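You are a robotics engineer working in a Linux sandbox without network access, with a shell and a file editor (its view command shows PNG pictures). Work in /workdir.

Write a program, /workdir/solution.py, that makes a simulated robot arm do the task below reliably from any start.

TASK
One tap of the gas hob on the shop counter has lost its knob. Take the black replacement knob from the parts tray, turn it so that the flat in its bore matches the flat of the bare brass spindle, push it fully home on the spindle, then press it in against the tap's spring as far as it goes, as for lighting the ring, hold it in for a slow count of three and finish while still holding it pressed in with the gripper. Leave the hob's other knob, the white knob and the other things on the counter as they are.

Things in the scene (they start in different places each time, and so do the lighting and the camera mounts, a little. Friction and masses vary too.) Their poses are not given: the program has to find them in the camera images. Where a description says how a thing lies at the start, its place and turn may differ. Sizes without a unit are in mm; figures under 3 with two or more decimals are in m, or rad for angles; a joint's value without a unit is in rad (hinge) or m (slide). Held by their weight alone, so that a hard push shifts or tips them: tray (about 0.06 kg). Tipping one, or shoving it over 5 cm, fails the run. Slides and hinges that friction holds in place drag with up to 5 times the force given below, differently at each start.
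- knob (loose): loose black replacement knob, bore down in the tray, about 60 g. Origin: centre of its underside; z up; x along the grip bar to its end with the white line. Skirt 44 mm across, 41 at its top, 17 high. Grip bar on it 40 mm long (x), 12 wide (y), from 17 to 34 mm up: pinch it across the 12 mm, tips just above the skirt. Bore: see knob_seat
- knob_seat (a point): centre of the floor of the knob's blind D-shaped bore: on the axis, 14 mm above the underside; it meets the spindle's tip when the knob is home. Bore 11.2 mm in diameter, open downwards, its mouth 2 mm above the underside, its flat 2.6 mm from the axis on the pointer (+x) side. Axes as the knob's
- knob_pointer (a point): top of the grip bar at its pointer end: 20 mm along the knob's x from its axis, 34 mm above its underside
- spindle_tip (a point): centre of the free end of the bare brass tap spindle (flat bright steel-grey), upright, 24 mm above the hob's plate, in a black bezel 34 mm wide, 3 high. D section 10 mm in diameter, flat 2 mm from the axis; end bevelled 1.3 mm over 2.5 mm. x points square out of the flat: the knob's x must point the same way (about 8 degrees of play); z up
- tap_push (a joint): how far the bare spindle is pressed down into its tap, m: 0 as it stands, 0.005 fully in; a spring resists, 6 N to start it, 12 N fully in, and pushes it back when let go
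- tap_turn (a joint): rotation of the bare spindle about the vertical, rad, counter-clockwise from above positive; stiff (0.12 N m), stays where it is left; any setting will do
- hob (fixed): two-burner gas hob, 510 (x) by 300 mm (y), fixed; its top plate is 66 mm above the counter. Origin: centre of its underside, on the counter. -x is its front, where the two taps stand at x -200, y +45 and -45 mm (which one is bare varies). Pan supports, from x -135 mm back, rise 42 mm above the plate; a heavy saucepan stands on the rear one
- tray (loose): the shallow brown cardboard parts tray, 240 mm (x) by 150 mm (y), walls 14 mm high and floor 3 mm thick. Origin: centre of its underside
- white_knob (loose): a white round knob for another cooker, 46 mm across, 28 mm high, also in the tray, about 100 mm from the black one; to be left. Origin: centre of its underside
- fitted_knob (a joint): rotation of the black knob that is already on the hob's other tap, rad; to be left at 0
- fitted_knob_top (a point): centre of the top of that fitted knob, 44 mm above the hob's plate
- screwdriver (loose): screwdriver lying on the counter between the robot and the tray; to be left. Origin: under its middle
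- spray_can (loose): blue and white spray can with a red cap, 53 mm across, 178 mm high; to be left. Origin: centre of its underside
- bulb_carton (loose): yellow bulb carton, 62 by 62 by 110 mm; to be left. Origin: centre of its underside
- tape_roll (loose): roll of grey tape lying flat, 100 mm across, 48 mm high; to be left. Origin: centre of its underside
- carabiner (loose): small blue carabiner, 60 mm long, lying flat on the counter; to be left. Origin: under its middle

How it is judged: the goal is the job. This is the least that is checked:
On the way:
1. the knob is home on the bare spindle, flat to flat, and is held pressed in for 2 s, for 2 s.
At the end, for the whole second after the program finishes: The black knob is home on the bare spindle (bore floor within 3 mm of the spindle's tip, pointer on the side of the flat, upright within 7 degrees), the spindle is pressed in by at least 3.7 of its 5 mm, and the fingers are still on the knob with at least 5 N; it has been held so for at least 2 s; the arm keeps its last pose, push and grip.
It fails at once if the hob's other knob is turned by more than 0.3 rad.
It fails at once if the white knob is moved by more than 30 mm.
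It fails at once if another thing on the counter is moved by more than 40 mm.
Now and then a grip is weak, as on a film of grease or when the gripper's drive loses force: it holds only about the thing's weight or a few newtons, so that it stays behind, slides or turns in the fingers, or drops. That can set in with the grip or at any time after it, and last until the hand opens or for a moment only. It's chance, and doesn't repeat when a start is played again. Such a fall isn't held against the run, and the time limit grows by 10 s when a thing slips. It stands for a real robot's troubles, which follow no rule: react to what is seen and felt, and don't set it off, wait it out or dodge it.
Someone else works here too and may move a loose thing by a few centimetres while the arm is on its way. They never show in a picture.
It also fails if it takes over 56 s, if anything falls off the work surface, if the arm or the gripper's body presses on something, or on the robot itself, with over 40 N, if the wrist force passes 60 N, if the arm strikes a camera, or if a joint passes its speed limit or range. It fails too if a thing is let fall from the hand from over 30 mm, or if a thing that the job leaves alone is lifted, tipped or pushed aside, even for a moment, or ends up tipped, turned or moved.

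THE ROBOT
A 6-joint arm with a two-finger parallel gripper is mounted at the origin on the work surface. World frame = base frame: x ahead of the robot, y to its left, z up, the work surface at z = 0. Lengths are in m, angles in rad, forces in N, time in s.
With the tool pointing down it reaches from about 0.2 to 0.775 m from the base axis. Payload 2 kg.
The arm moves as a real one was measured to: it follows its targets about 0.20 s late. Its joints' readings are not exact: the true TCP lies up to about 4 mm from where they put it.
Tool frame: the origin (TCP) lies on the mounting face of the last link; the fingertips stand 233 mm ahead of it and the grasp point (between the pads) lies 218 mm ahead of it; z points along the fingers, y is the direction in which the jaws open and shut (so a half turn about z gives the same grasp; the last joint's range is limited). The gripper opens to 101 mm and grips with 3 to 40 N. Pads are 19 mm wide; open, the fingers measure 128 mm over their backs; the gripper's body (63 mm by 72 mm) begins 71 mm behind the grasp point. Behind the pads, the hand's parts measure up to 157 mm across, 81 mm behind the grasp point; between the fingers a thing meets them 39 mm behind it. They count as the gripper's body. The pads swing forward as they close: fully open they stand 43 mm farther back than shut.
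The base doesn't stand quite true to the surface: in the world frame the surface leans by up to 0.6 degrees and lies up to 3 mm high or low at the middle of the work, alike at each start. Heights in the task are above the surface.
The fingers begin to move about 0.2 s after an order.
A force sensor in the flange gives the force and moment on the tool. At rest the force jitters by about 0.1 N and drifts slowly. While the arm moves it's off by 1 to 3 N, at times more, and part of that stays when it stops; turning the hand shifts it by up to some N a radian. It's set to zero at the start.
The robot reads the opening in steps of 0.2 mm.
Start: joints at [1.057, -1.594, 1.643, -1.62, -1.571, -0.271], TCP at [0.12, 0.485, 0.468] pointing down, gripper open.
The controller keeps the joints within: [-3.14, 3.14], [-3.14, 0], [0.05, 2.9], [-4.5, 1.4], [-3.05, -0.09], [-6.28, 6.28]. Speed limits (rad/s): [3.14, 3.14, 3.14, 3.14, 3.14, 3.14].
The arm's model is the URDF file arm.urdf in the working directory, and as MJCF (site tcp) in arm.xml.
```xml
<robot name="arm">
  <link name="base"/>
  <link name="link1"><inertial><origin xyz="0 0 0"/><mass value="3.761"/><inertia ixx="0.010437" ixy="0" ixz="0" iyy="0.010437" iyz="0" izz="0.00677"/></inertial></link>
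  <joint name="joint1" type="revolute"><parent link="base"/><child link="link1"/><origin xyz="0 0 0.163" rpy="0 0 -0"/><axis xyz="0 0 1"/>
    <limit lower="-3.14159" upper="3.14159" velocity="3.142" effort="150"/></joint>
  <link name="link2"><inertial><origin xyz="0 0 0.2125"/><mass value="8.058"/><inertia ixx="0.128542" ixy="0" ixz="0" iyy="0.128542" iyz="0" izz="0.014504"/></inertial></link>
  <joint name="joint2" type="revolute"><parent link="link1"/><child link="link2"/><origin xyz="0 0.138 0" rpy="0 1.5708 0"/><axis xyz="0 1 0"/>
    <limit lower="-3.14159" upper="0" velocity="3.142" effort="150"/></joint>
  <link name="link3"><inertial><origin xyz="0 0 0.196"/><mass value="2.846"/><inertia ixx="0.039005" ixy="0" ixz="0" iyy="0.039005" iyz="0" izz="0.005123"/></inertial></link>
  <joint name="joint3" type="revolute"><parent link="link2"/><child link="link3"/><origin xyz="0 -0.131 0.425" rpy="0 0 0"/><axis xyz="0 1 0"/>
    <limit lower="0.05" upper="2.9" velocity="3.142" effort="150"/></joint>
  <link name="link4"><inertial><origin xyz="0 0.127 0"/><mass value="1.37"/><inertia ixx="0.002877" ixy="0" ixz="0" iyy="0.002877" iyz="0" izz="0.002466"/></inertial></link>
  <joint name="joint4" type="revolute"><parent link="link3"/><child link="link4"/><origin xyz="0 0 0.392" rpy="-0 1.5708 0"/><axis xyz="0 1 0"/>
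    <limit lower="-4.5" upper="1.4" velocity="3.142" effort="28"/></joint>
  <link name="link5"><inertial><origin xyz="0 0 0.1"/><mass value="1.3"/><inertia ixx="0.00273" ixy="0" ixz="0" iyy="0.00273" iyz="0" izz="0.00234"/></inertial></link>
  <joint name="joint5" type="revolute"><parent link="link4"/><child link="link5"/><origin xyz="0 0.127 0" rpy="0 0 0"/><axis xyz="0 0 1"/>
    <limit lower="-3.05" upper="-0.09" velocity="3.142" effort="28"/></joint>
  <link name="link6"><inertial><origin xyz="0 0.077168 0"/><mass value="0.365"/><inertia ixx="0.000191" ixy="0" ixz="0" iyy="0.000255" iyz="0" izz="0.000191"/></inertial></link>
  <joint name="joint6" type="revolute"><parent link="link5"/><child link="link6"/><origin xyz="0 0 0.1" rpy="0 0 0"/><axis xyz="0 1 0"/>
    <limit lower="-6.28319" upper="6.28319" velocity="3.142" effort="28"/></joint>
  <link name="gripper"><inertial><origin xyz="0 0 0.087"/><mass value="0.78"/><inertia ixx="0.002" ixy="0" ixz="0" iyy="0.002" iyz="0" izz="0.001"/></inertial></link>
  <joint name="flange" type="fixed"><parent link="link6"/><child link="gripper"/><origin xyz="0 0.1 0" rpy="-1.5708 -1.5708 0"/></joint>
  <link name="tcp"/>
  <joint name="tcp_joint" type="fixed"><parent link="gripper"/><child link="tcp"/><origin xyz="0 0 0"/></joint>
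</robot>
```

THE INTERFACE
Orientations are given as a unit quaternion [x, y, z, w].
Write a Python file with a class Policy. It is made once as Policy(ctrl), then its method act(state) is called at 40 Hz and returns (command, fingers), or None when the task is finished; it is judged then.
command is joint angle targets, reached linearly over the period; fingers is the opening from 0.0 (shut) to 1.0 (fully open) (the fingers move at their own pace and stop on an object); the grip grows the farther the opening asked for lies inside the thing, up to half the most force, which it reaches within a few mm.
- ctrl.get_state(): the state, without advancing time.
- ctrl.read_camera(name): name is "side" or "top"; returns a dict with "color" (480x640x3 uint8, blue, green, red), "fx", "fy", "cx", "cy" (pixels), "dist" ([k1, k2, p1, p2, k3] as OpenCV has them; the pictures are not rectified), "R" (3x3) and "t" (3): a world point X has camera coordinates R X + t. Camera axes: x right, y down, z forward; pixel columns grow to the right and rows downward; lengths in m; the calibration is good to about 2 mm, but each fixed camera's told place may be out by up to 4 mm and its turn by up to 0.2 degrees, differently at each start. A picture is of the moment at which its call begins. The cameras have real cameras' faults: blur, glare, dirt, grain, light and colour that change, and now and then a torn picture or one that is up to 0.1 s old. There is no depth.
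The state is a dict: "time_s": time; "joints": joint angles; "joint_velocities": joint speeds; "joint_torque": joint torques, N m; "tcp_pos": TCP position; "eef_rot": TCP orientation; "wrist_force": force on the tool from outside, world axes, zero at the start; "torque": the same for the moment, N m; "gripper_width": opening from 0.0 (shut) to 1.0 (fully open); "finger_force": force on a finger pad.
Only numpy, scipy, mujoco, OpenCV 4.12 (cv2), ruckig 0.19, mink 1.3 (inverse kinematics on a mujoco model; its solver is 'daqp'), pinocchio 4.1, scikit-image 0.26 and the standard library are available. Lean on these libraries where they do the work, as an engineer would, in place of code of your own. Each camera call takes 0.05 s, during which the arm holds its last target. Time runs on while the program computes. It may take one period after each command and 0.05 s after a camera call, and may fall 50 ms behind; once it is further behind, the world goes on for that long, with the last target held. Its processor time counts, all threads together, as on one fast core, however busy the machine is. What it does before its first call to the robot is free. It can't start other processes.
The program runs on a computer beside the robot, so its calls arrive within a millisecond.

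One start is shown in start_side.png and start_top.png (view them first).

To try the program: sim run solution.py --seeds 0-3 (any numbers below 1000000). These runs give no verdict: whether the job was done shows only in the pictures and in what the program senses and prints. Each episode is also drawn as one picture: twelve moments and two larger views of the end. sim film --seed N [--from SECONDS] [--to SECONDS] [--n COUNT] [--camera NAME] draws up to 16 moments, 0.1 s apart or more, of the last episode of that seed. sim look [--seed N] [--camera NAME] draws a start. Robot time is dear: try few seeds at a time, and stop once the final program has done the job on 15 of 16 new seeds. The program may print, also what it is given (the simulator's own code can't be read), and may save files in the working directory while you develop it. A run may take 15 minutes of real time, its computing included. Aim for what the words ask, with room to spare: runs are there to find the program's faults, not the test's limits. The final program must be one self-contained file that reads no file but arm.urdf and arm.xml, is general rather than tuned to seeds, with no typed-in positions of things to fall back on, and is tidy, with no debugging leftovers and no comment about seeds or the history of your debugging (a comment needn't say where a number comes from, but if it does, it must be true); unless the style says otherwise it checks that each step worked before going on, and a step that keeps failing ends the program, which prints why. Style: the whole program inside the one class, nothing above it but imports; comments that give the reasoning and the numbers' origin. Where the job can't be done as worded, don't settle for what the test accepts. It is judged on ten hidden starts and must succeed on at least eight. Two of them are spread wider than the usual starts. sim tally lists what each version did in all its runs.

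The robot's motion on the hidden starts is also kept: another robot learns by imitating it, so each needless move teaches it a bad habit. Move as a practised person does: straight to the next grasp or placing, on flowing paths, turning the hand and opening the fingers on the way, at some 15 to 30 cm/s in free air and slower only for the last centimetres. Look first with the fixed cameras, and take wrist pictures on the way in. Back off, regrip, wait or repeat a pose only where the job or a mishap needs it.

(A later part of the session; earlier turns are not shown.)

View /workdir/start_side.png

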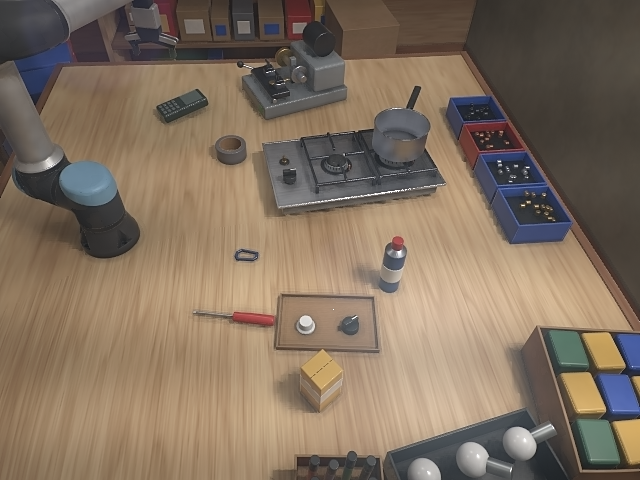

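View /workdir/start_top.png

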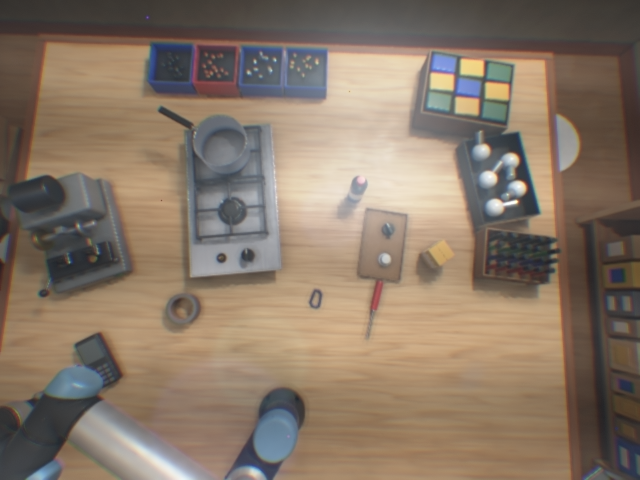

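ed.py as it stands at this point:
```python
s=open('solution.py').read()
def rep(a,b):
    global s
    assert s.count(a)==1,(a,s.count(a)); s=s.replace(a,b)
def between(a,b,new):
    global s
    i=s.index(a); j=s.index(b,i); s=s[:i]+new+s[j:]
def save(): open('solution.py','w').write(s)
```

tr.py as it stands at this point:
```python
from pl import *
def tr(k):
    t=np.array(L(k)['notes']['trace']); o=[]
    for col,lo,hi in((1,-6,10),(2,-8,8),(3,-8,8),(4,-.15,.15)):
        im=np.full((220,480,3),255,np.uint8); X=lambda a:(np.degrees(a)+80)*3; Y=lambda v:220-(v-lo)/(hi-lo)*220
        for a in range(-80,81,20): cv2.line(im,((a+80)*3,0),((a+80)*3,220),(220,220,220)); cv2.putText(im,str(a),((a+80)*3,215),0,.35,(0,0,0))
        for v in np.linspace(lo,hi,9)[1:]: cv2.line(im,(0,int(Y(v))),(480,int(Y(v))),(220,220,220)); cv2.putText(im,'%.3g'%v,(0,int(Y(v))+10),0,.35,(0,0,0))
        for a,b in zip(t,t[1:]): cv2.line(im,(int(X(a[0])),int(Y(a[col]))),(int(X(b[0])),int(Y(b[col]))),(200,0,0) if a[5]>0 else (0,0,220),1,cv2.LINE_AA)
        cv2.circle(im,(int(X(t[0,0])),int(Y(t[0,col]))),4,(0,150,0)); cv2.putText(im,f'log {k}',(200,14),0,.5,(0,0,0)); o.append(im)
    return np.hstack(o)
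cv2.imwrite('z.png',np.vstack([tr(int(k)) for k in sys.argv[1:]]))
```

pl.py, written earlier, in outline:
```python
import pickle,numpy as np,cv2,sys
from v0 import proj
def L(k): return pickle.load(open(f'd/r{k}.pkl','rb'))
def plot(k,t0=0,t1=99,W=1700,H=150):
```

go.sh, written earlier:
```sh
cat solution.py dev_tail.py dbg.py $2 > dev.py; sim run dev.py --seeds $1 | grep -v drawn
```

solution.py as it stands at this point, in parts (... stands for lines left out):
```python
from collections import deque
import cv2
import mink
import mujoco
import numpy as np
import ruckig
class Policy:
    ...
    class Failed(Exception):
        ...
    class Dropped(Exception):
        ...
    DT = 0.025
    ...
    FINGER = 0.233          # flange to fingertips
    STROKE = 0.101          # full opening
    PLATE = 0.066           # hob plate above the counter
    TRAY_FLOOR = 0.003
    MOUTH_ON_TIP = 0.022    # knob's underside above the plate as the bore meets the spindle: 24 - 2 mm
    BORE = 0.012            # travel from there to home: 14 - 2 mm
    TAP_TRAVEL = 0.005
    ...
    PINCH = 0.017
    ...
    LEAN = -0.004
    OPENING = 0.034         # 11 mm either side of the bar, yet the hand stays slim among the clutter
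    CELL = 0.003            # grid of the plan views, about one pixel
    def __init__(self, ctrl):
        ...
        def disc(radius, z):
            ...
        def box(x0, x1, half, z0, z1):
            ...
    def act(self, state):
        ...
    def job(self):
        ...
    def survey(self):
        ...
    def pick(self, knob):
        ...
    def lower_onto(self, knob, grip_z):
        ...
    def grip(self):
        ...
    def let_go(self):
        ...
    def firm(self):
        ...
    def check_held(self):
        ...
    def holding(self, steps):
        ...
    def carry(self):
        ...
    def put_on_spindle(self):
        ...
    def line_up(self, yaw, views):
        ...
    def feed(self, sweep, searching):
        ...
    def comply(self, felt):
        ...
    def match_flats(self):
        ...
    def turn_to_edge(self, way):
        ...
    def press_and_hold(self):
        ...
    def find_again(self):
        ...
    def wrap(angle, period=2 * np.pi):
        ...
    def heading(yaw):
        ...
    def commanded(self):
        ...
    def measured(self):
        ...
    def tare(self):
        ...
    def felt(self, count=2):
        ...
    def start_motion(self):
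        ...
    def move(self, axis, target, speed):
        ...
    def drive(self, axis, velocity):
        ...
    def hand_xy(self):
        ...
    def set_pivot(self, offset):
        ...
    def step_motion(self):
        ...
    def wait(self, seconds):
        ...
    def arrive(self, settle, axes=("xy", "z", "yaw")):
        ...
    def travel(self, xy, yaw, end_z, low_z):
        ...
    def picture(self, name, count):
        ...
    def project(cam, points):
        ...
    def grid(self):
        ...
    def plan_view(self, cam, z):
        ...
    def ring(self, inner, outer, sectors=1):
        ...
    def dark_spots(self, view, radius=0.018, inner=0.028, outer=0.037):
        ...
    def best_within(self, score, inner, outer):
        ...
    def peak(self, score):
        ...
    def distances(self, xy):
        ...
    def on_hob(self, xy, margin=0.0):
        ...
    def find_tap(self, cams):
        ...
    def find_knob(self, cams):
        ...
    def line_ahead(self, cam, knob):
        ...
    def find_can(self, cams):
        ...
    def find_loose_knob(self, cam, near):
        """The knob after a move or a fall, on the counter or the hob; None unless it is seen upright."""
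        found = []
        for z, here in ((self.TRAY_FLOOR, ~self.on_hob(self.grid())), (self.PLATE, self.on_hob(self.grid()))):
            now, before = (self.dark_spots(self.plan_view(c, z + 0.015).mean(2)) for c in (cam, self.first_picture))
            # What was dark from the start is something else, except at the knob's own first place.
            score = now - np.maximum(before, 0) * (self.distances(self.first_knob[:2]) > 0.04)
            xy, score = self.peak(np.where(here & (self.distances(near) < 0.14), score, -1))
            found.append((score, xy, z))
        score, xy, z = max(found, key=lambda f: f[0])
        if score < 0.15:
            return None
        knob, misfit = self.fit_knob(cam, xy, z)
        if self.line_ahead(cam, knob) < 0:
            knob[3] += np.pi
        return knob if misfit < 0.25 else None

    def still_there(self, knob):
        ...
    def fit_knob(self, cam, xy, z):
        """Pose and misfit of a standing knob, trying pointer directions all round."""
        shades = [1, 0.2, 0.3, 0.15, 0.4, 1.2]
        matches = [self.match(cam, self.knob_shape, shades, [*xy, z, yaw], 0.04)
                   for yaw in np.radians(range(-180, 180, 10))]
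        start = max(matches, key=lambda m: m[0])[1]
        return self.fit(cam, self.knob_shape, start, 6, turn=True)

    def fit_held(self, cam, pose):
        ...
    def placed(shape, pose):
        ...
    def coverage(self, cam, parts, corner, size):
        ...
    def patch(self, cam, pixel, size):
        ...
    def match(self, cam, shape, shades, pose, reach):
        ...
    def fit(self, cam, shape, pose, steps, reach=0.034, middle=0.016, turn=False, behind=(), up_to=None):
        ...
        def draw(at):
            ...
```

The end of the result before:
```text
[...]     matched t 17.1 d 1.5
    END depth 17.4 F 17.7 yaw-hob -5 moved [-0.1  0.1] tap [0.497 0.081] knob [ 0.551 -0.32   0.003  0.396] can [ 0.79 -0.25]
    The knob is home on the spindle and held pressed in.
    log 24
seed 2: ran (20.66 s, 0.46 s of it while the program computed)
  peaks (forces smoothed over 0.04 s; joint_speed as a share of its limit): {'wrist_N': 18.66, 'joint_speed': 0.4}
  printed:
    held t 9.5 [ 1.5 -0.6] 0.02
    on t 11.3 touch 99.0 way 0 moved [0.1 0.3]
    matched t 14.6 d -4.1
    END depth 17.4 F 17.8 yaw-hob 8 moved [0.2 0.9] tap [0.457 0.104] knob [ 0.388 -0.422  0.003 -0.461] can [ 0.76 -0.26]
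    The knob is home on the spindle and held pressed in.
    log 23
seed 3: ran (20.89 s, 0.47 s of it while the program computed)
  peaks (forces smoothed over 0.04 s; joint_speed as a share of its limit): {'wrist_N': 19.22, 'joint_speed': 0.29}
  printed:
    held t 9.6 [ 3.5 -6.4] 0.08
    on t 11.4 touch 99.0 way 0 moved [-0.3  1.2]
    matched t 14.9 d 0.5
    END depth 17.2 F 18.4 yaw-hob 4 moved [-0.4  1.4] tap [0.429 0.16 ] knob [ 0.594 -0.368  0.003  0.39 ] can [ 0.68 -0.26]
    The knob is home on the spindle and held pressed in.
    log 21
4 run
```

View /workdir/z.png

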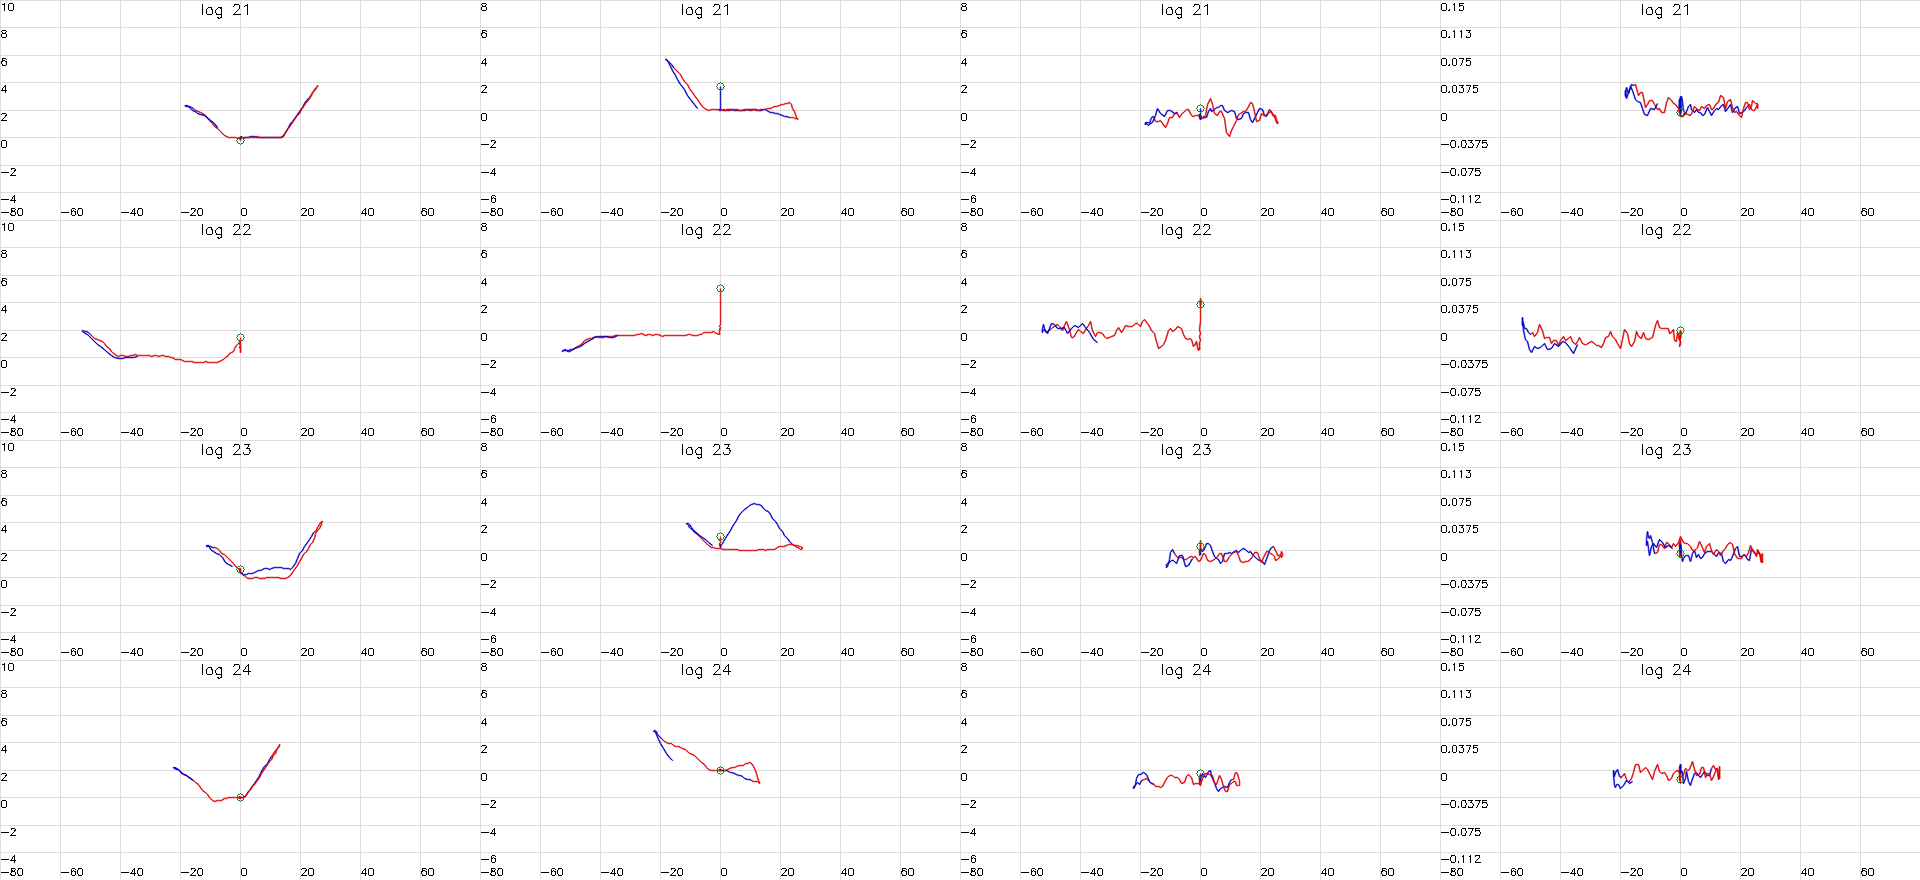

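```bash
cd /workdir; python - <<'E'
from ed import *
rep("        return self.fit(cam, self.knob_shape, start, 6, turn=True)\n","""        pose, misfit = self.fit(cam, self.knob_shape, start, 6, turn=True)
        if self.line_ahead(cam, pose) < 0:
            return self.fit(cam, self.knob_shape, pose + [0, 0, 0, np.pi], 6, turn=True)
        return pose, misfit
""")
rep("        if self.line_ahead(cam, knob) < 0:\n            knob[3] += np.pi\n","")
save()
E
sh go.sh 4-15 | cut -c1-170; python tr.py $(seq 25 36)
```

```text
seed 4: ran (38.25 s, 0.47 s of it while the program computed)
  peaks (forces smoothed over 0.04 s; joint_speed as a share of its limit): {'wrist_N': 18.09, 'joint_speed': 0.47}
  printed:
    held t 9.3 [ 4.9 -5.9] 0.16
    The knob did not go on (held up); lining up again.
    held t 14.0 [-0.2  1.1] 0.18
    The knob did not go on (held up); lining up again.
    held t 26.1 [-2.5  0.6] 0.16
    on t 29.3 touch 1.3 way 1 moved [-0.3 -1.3]
    matched t 32.0 d 3.8
    END depth 17.3 F 17.4 yaw-hob 23 moved [-1.2 -3.6] tap [0.531 0.136] knob [ 0.458 -0.365  0.003  1.117] can [ 0.74 -0.18]
    The knob is home on the spindle and held pressed in.
    log 28
seed 5: ran (20.06 s, 0.46 s of it while the program computed)
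  peaks (forces smoothed over 0.04 s; joint_speed as a share of its limit): {'wrist_N': 18.69, 'joint_speed': 0.29}
  printed:
    held t 8.8 [ 1.3 -3.4] 0.02
    on t 10.5 touch 7.5 way 0 moved [ 1.  -0.5]
    matched t 14.0 d -0.2
    END depth 17.0 F 17.8 yaw-hob 30 moved [ 0.6 -0.7] tap [0.48  0.216] knob [ 0.526 -0.225  0.003 -0.117] can [ 0.68 -0.24]
    The knob is home on the spindle and held pressed in.
    log 27
seed 6: ran (18.3 s, 0.45 s of it while the program computed)
  peaks (forces smoothed over 0.04 s; joint_speed as a share of its limit): {'wrist_N': 18.8, 'joint_speed': 0.32}
  printed:
    held t 8.2 [-2. -5.] 0.05
    on t 10.0 touch 99.0 way 0 moved [ 1.1 -0.4]
    matched t 12.3 d -2.8
    END depth 17.1 F 18.1 yaw-hob 18 moved [0.8 0.2] tap [0.481 0.165] knob [ 0.427 -0.188  0.003 -0.86 ] can [ 0.72 -0.2 ]
    The knob is home on the spindle and held pressed in.
    log 26
seed 7: ran (19.6 s, 0.45 s of it while the program computed)
  peaks (forces smoothed over 0.04 s; joint_speed as a share of its limit): {'wrist_N': 18.99, 'joint_speed': 0.28}
  printed:
    held t 8.7 [ 1.5 -4.8] 0.06
    on t 10.4 touch 99.0 way 0 moved [-0. -0.]
    matched t 13.7 d 2.5
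    END depth 17.4 F 17.9 yaw-hob -5 moved [-0.1  0.2] tap [0.516 0.106] knob [ 0.564 -0.255  0.003 -0.096] can [ 0.85 -0.22]
    The knob is home on the spindle and held pressed in.
    log 25
seed 8: ran (18.87 s, 0.45 s of it while the program computed)
  peaks (forces smoothed over 0.04 s; joint_speed as a share of its limit): {'wrist_N': 19.74, 'joint_speed': 0.37}
  printed:
    held t 8.7 [-1.3 -8.7] 0.04
    on t 10.5 touch 99.0 way 0 moved [ 1.  -0.2]
    matched t 12.9 d -3.8
    END depth 17.2 F 18.1 yaw-hob -16 moved [ 1.2 -1.5] tap [0.428 0.151] knob [ 0.38  -0.277  0.003 -0.566] can [ 0.69 -0.2 ]
    The knob is home on the spindle and held pressed in.
    log 29
seed 9: ran (22.43 s, 0.46 s of it while the program computed)
  peaks (forces smoothed over 0.04 s; joint_speed as a share of its limit): {'wrist_N': 17.87, 'joint_speed': 0.3}
  printed:
    held t 9.6 [ 1.8 -1.2] 0.01
    on t 11.4 touch 99.0 way 0 moved [0.8 0.3]
    matched t 16.5 d -0.2
    END depth 17.0 F 17.5 yaw-hob 18 moved [0.8 0.5] tap [0.471 0.199] knob [ 0.545 -0.356  0.003  0.022] can [ 0.69 -0.22]
    The knob is home on the spindle and held pressed in.
    log 31
seed 10: ran (20.34 s, 0.47 s of it while the program computed)
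  peaks (forces smoothed over 0.04 s; joint_speed as a share of its limit): {'wrist_N': 18.9, 'joint_speed': 0.49}
  printed:
    held t 8.1 [ 1.6 -0.3] 0.08
    on t 9.8 touch 99.0 way 0 moved [ 0.6 -0. ]
    matched t 14.3 d 2.1
    END depth 17.4 F 17.6 yaw-hob 8 moved [ 0.6 -0.1] tap [0.54  0.042] knob [ 0.461 -0.212  0.003  0.792] can [ 0.71 -0.21]
    The knob is home on the spindle and held pressed in.
    log 30
seed 11: ran (19.88 s, 0.48 s of it while the program computed)
  peaks (forces smoothed over 0.04 s; joint_speed as a share of its limit): {'wrist_N': 18.08, 'joint_speed': 0.28}
  printed:
    held t 9.1 [ 1.3 -3.6] 0.05
    on t 10.9 touch 99.0 way 0 moved [ 0.9 -0.6]
    matched t 13.8 d 1.4
    END depth 17.1 F 17.4 yaw-hob -33 moved [ 1.2 -0.1] tap [0.48  0.188] knob [ 0.575 -0.277  0.003  0.213] can [ 0.71 -0.21]
    The knob is home on the spindle and held pressed in.
    log 32
seed 12: ran (18.77 s, 0.47 s of it while the program computed)
  peaks (forces smoothed over 0.04 s; joint_speed as a share of its limit): {'wrist_N': 18.33, 'joint_speed': 0.33}
  printed:
    held t 8.4 [ 1.8 -1.5] 0.04
    on t 10.2 touch 99.0 way 0 moved [0.1 0.1]
    matched t 12.7 d 3.6
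    END depth 17.3 F 17.8 yaw-hob -20 moved [0.3 1.4] tap [0.463 0.083] knob [ 0.443 -0.254  0.003 -0.51 ] can [ 0.69 -0.27]
    The knob is home on the spindle and held pressed in.
    log 33
seed 13: ran (20.07 s, 0.49 s of it while the program computed)
  peaks (forces smoothed over 0.04 s; joint_speed as a share of its limit): {'wrist_N': 18.18, 'joint_speed': 0.32}
  printed:
    held t 9.2 [ 2.4 -1.3] 0.01
    on t 10.9 touch 99.0 way 0 moved [0.1 0.9]
    matched t 14.0 d 2.8
    END depth 17.5 F 17.6 yaw-hob 353 moved [0.2 1.4] tap [0.532 0.042] knob [ 5.14e-01 -3.79e-01  3.00e-03  6.52e+00] can [ 0.7  -0.25]
    The knob is home on the spindle and held pressed in.
    log 34
seed 14: ran (21.22 s, 0.44 s of it while the program computed)
  peaks (forces smoothed over 0.04 s; joint_speed as a share of its limit): {'wrist_N': 18.67, 'joint_speed': 0.31}
  printed:
    held t 8.0 [ 0.1 -3.4] 0.11
    on t 9.7 touch 99.0 way 0 moved [-0.2  0.2]
    matched t 15.1 d 3.2
    END depth 18.8 F 17.8 yaw-hob 15 moved [-0.3 -0.4] tap [0.498 0.102] knob [ 0.453 -0.185  0.003 -0.261] can [ 0.67 -0.25]
    The knob is home on the spindle and held pressed in.
    log 35
seed 15: ran (20.16 s, 0.48 s of it while the program computed)
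  peaks (forces smoothed over 0.04 s; joint_speed as a share of its limit): {'wrist_N': 18.43, 'joint_speed': 0.31}
  printed:
    held t 9.4 [ 3.3 -4.2] 0.07
    on t 11.1 touch 99.0 way 0 moved [-0.4 -1. ]
    matched t 14.2 d 3.4
    END depth 16.8 F 17.8 yaw-hob 14 moved [-0.4 -2.1] tap [0.445 0.257] knob [ 0.51  -0.3    0.003  0.272] can [ 0.75 -0.21]
    The knob is home on the spindle and held pressed in.
    log 36
12 run
```

View /workdir/z.png

```bash
cd /workdir; python -c "
from pl import *
a=plot(28,8.5,99,1900,140)
c=[cv2.resize(x,(380,380)) for x in crops(28,24,8,2)][:5]
cv2.imwrite('z2.png',np.vstack([a,np.hstack(c)]))"
```

View /workdir/z2.png

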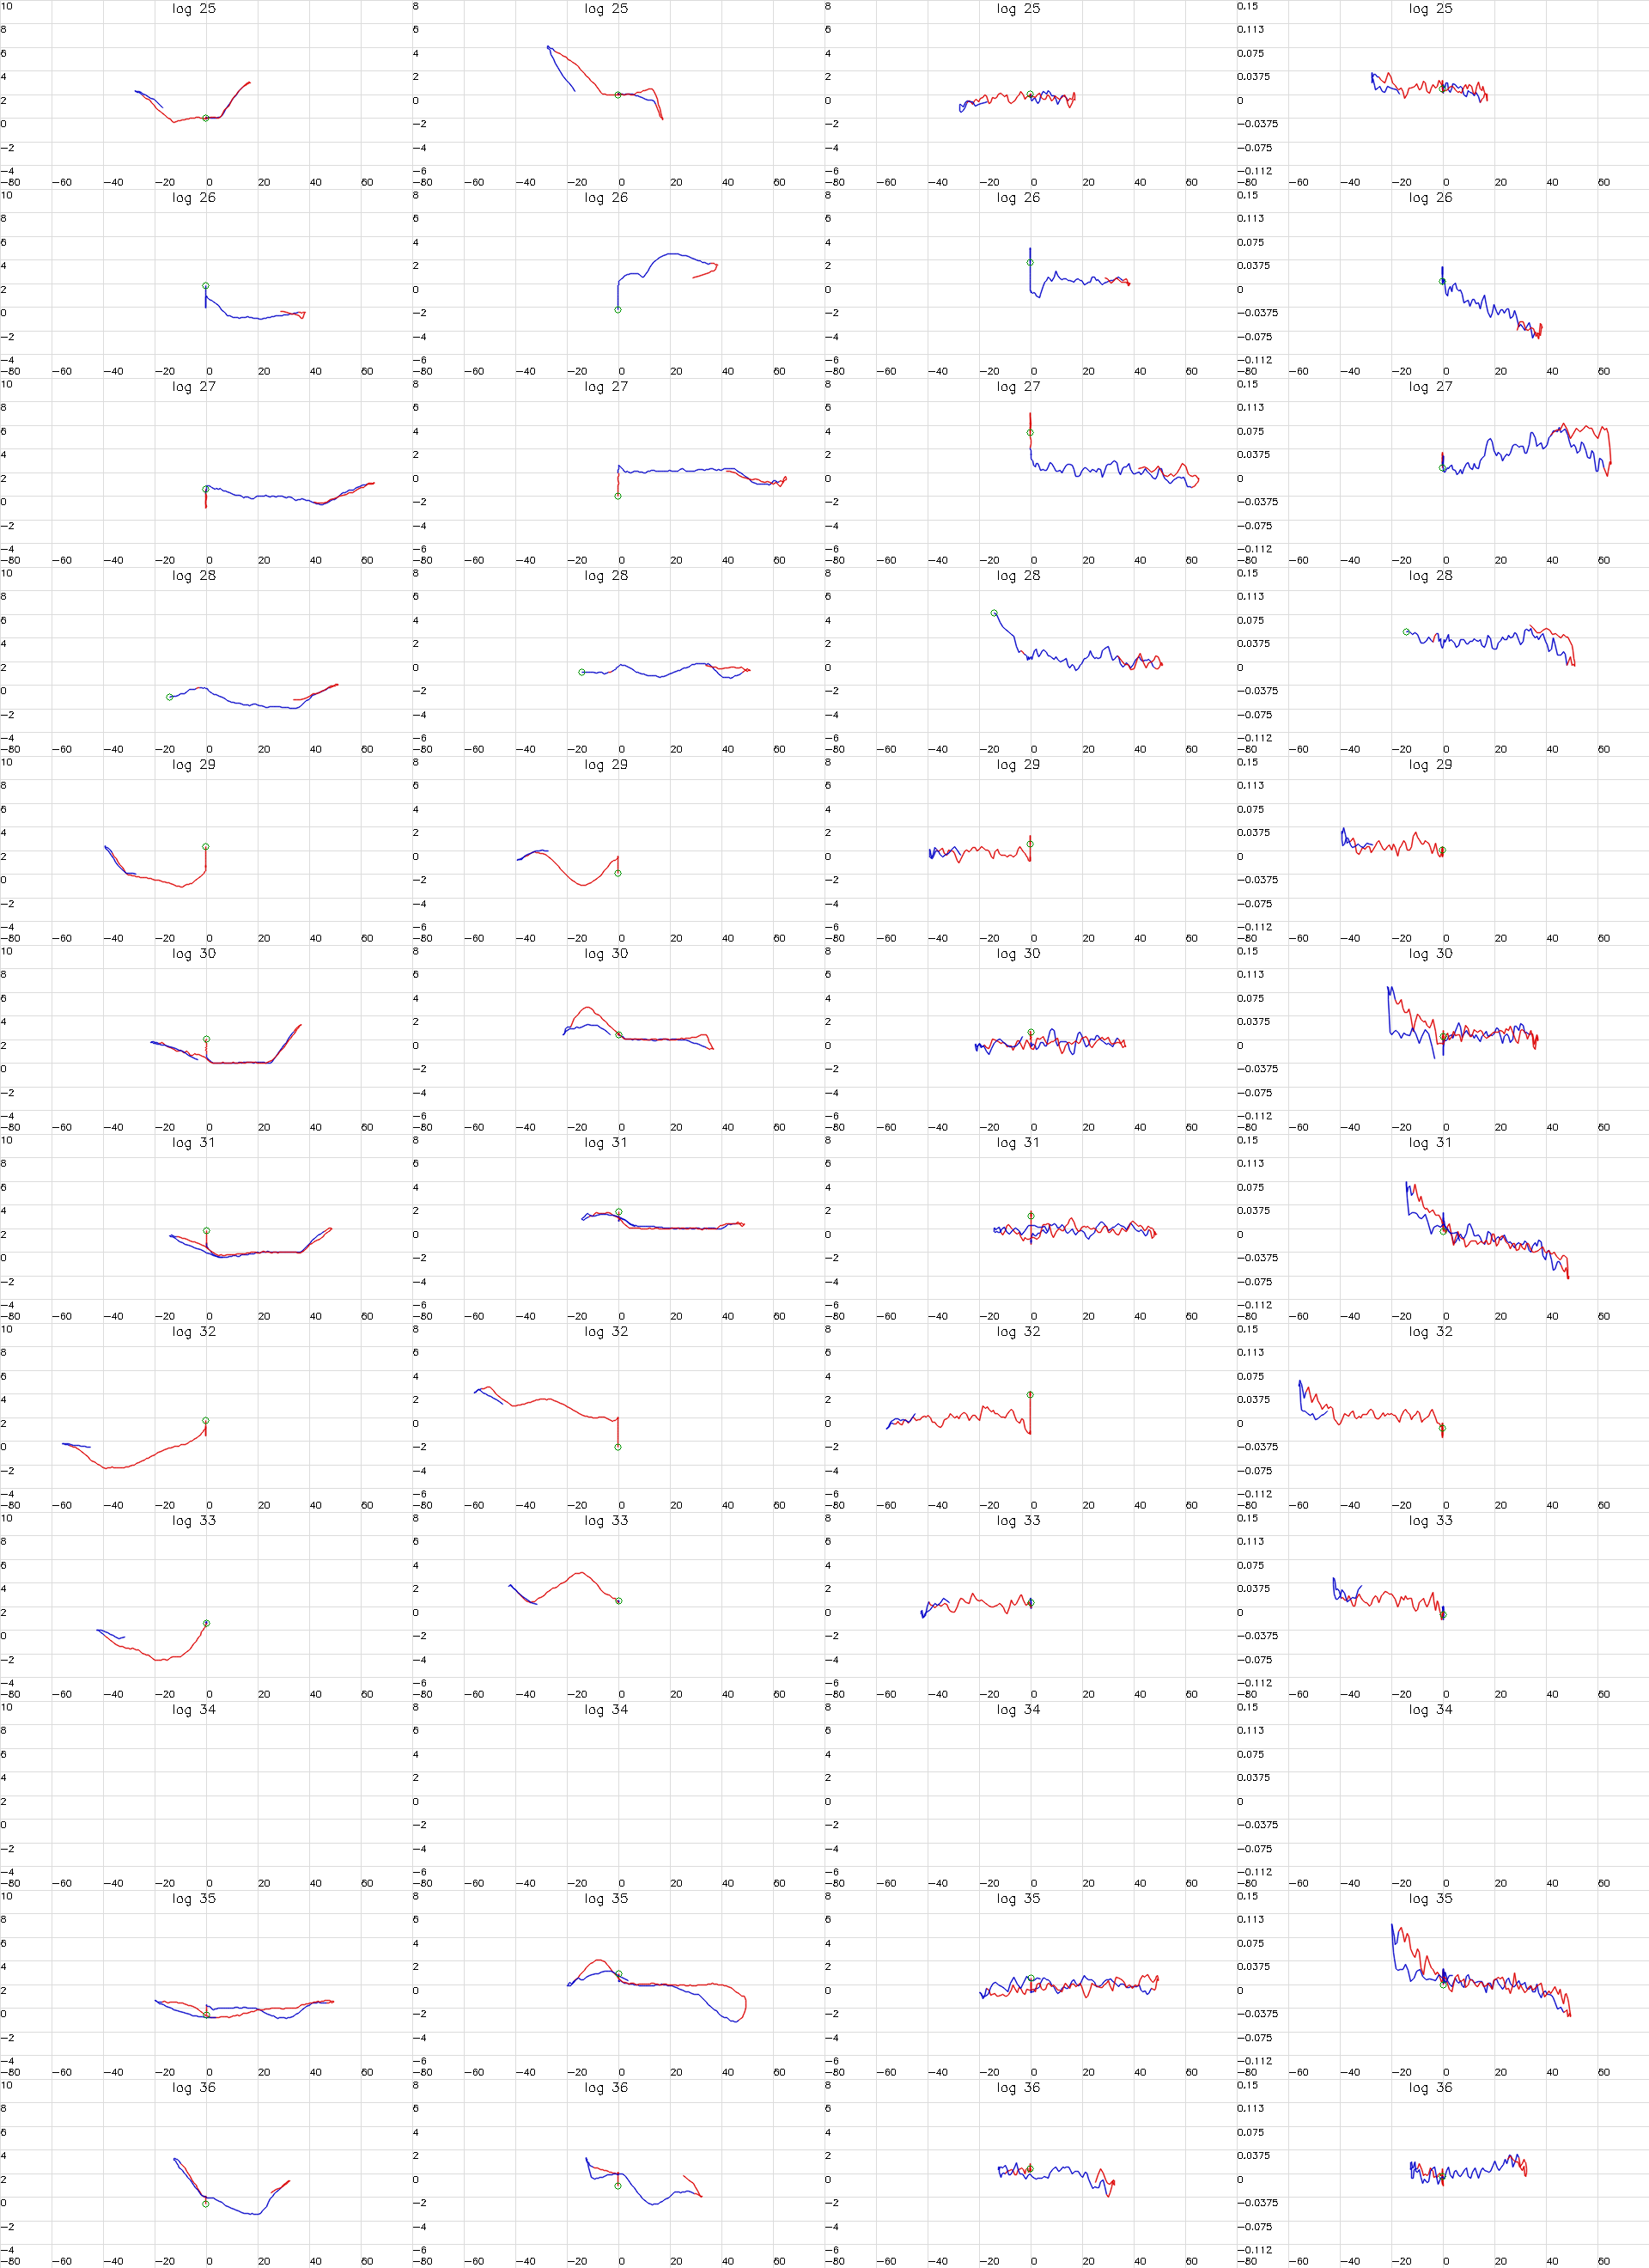

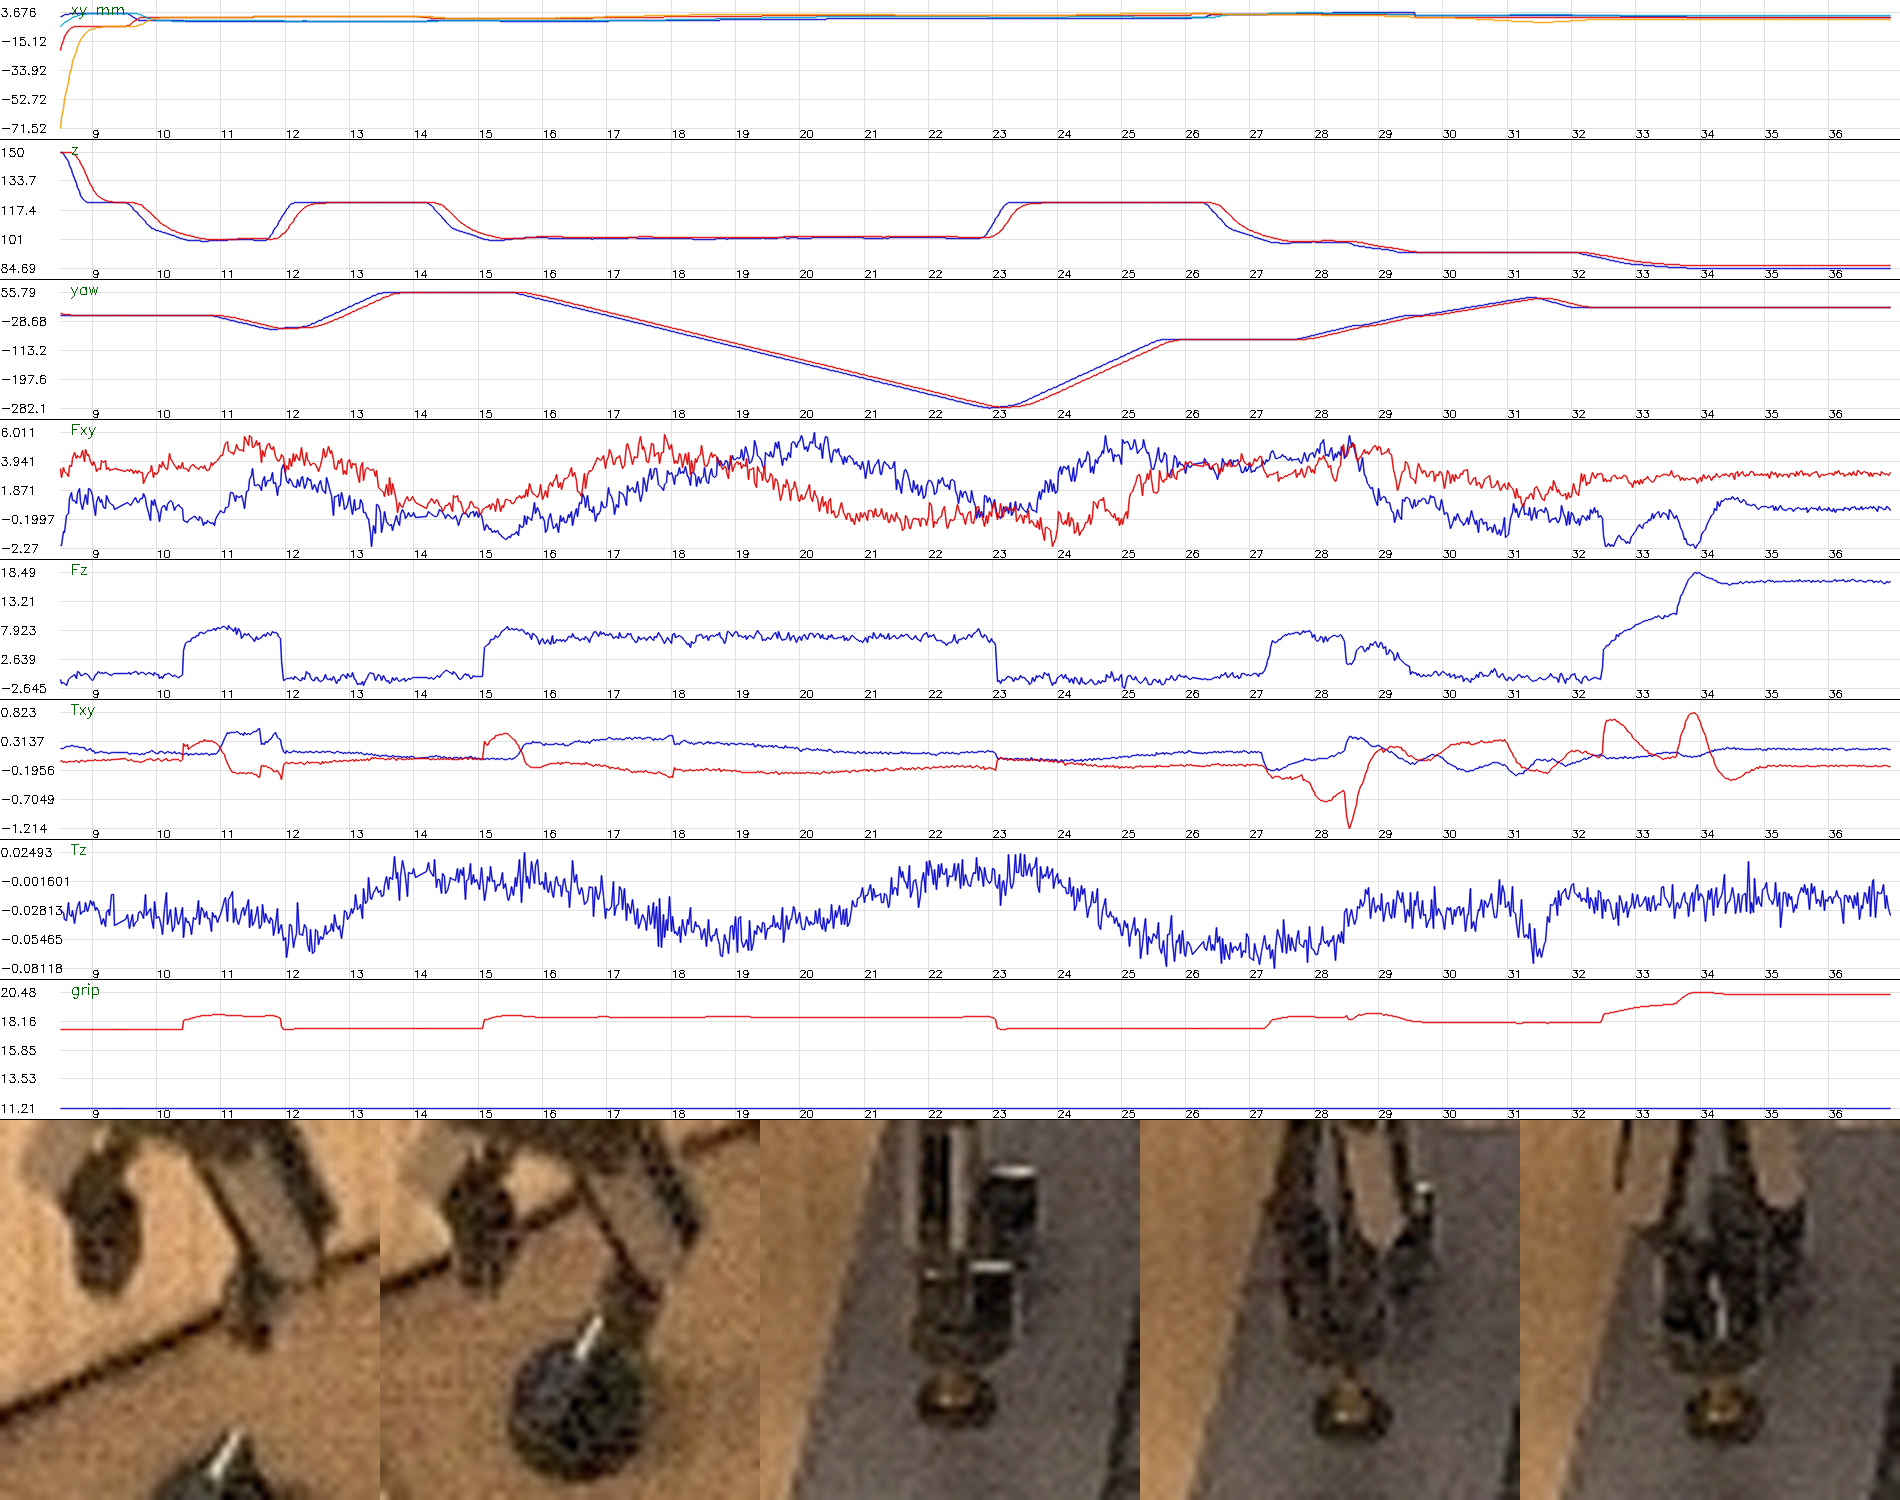

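```bash
cd /workdir; cat > te.py <<'E'
from pl import *
import solution
np.set_printoptions(precision=1,suppress=True,linewidth=150)
g=L(28)['log']; f0=g[(g[:,0]>9)&(g[:,0]<9.5),11].mean(); mz=g[(g[:,0]>9.2),3][0]-.018
for t in list(np.arange(10.3,12,.15))+list(np.arange(15,23,.8))+list(np.arange(27.1,29,.2)):
    r=g[np.searchsorted(g[:,0],t)]; print('%.1f depth %.1f Fz %.1f yaw %.0f'%(t,(mz-r[7])*1e3,r[11]-f0,np.degrees(r[8])),(r[5:7]-g[-1,5:7])*1e3)
D={21:.5,22:-.8,23:-4.1,24:1.5,25:2.5,26:-2.8,27:-.2,28:3.8,29:-3.8,30:2.1,31:-.2,32:1.4,33:3.6,34:2.8,35:3.2,36:3.4}
u=lambda a:np.array([np.cos(a),np.sin(a)])
V={'gr':(0,1,1),'all':(.67,.67,.67),'bg':(1,1,0),'b':(2,0,0)}
E={v:[] for v in V}
for k,dd in D.items():
    d=L(k); ps=[dict(p,image=p['image'].astype(np.float32)) for p in d['pics']]; g=d['log']
    fin=g[-1,5:9]; hov=[p for p in ps[2:] if p['meas'][1]>-.05 and p['name']=='side']
    for p in hov:
      row=[]
      for v,w in V.items():
        P=solution.Policy(None)
        P.patch=lambda cam,px,n:cv2.GaussianBlur(cv2.getRectSubPix(cam['image'],(n,n),tuple(px))@np.float32(w),(0,0),.7)
        P.find_tap(ps[:2]); m=p['meas']
        f,mis=P.fit_held(p,np.r_[P.tap[:2],.088+m[2]-(fin[2]+.0172),m[3]])
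        e=(m[:2]-(f-P.tap)[:2]+dd*1e-3*u(m[3]))-(fin[:2]+dd*1e-3*u(fin[3])); E[v].append(e*1e3); row.append(str(e*1e3)+' %.2f'%mis)
      print(k,*['%-18s'%r for r in row])
for v in V: print(v,np.mean(E[v],0),np.std(E[v],0))
E
OMP_NUM_THREADS=1 python te.py
```

```text
10.3 depth -1.8 Fz -0.3 yaw -13 [-3.4  1.6]
10.5 depth 0.2 Fz 5.9 yaw -13 [-3.2  1.6]
10.6 depth 1.7 Fz 7.0 yaw -13 [-3.   1.6]
10.8 depth 2.5 Fz 7.8 yaw -13 [-3.   1.6]
10.9 depth 2.8 Fz 8.0 yaw -13 [-3.1  1.6]
11.1 depth 2.8 Fz 8.6 yaw -15 [-3.1  1.7]
11.2 depth 2.5 Fz 8.4 yaw -20 [-3.   1.8]
11.4 depth 2.2 Fz 7.3 yaw -26 [-3.   1.8]
11.5 depth 2.2 Fz 5.9 yaw -33 [-3.   1.9]
11.7 depth 2.3 Fz 7.3 yaw -40 [-3.   1.9]
11.8 depth 2.4 Fz 7.6 yaw -47 [-2.9  2. ]
12.0 depth -0.7 Fz -1.1 yaw -51 [-3.2  2. ]
15.0 depth -1.4 Fz -0.4 yaw 56 [-3.3  0.9]
15.8 depth 1.7 Fz 7.1 yaw 52 [-3.1  1. ]
16.6 depth 1.6 Fz 6.3 yaw 16 [-3.3  1.5]
17.4 depth 1.4 Fz 6.2 yaw -22 [-3.1  2.4]
18.2 depth 1.5 Fz 6.0 yaw -58 [-2.5  3.1]
19.0 depth 1.7 Fz 7.5 yaw -95 [-1.8  3.6]
19.8 depth 1.3 Fz 7.5 yaw -132 [-1.1  3.7]
20.6 depth 1.1 Fz 6.7 yaw -168 [-0.6  3.5]
21.4 depth 1.3 Fz 6.6 yaw -205 [-0.4  3.2]
22.2 depth 1.1 Fz 5.7 yaw -242 [-0.5  3. ]
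27.1 depth -1.1 Fz 0.1 yaw -82 [1.1 3.6]
27.3 depth 1.3 Fz 3.4 yaw -82 [1.3 3.5]
27.5 depth 3.1 Fz 6.7 yaw -82 [1.7 3.4]
27.7 depth 3.9 Fz 7.6 yaw -82 [1.8 3.3]
27.9 depth 3.9 Fz 7.8 yaw -81 [1.9 3.3]
28.1 depth 3.6 Fz 6.8 yaw -75 [1.8 3.2]
28.3 depth 3.5 Fz 7.0 yaw -66 [1.7 3. ]
28.5 depth 3.8 Fz 1.9 yaw -57 [1.5 2.9]
28.7 depth 4.3 Fz 4.8 yaw -48 [1.4 2.8]
28.9 depth 5.8 Fz 5.1 yaw -42 [1.4 2.7]
21 [ 0.4 -1.5] 0.08   [ 0.3 -1.2] 0.08   [ 0.3 -1.1] 0.08   [ 0.2 -1.2] 0.07  
22 [-0.7 -0.6] 0.04   [-0.7 -0.6] 0.04   [-0.6 -0.5] 0.04   [-0.6 -0.5] 0.04  
23 [-0.1 -0.1] 0.02   [-0.2 -0.1] 0.02   [-0.2 -0.1] 0.02   [-0.2 -0.2] 0.02  
24 [0.1 0.2] 0.05     [0.2 0.4] 0.04     [0.3 0.4] 0.04     [0.4 0.4] 0.04    
25 [0.1 0.2] 0.06     [0.3 0.3] 0.06     [0.4 0.6] 0.06     [0.5 0.8] 0.06    
26 [-0.9  0.6] 0.05   [-0.6  1.1] 0.05   [-0.4  1.6] 0.05   [0.  2.9] 0.05    
27 [-0.6  0.5] 0.02   [-0.5  0.5] 0.02   [-0.5  0.6] 0.02   [-0.4  0.6] 0.02  
28 [-3.4  0.2] 0.16   [-1.8  1.6] 0.14   [-1.2  2.4] 0.12   [-0.4  2.5] 0.10  
28 [-4.8  3.4] 0.18   [-4.2  3.6] 0.18   [-3.   4.6] 0.18   [-1.3  5.2] 0.16  
28 [-2.1 -1.1] 0.17   [-1.9 -0.5] 0.17   [-1.6  0.1] 0.19   [-1.1 -1.5] 0.18  
29 [-1.2  0.1] 0.04   [-1.1  0.7] 0.04   [-0.9  1.1] 0.04   [-0.8  1.1] 0.03  
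30 [-0.6 -0. ] 0.08   [-0.4  0.1] 0.07   [-0.3  0.1] 0.07   [-0.2  0.1] 0.06  
31 [-0.8 -0.7] 0.01   [-0.8 -0.7] 0.01   [-0.8 -0.6] 0.01   [-0.8 -0.6] 0.01  
32 [-0.8  0.7] 0.05   [-0.7  0.7] 0.04   [-0.7  0.8] 0.04   [-0.6  1.1] 0.04  
33 [ 0.2 -0.2] 0.04   [ 0.2 -0. ] 0.04   [0.2 0.4] 0.04     [0.3 0.4] 0.04    
34 [-0.1 -0.8] 0.01   [-0.1 -0.7] 0.01   [-0.1 -0.8] 0.01   [-0.2 -0.8] 0.01  
35 [0.6 1.4] 0.11     [0.4 1.8] 0.10     [0.5 1.9] 0.09     [0.5 2.6] 0.09    
36 [0.6 0.7] 0.07     [0.5 1.1] 0.07     [0.4 1.5] 0.08     [0.3 1.8] 0.08    
gr [-0.8  0.2] [1.4 1. ]
all [-0.6  0.4] [1.1 1.1]
bg [-0.5  0.7] [0.8 1.3]
b [-0.3  0.8] [0.5 1.6]
```

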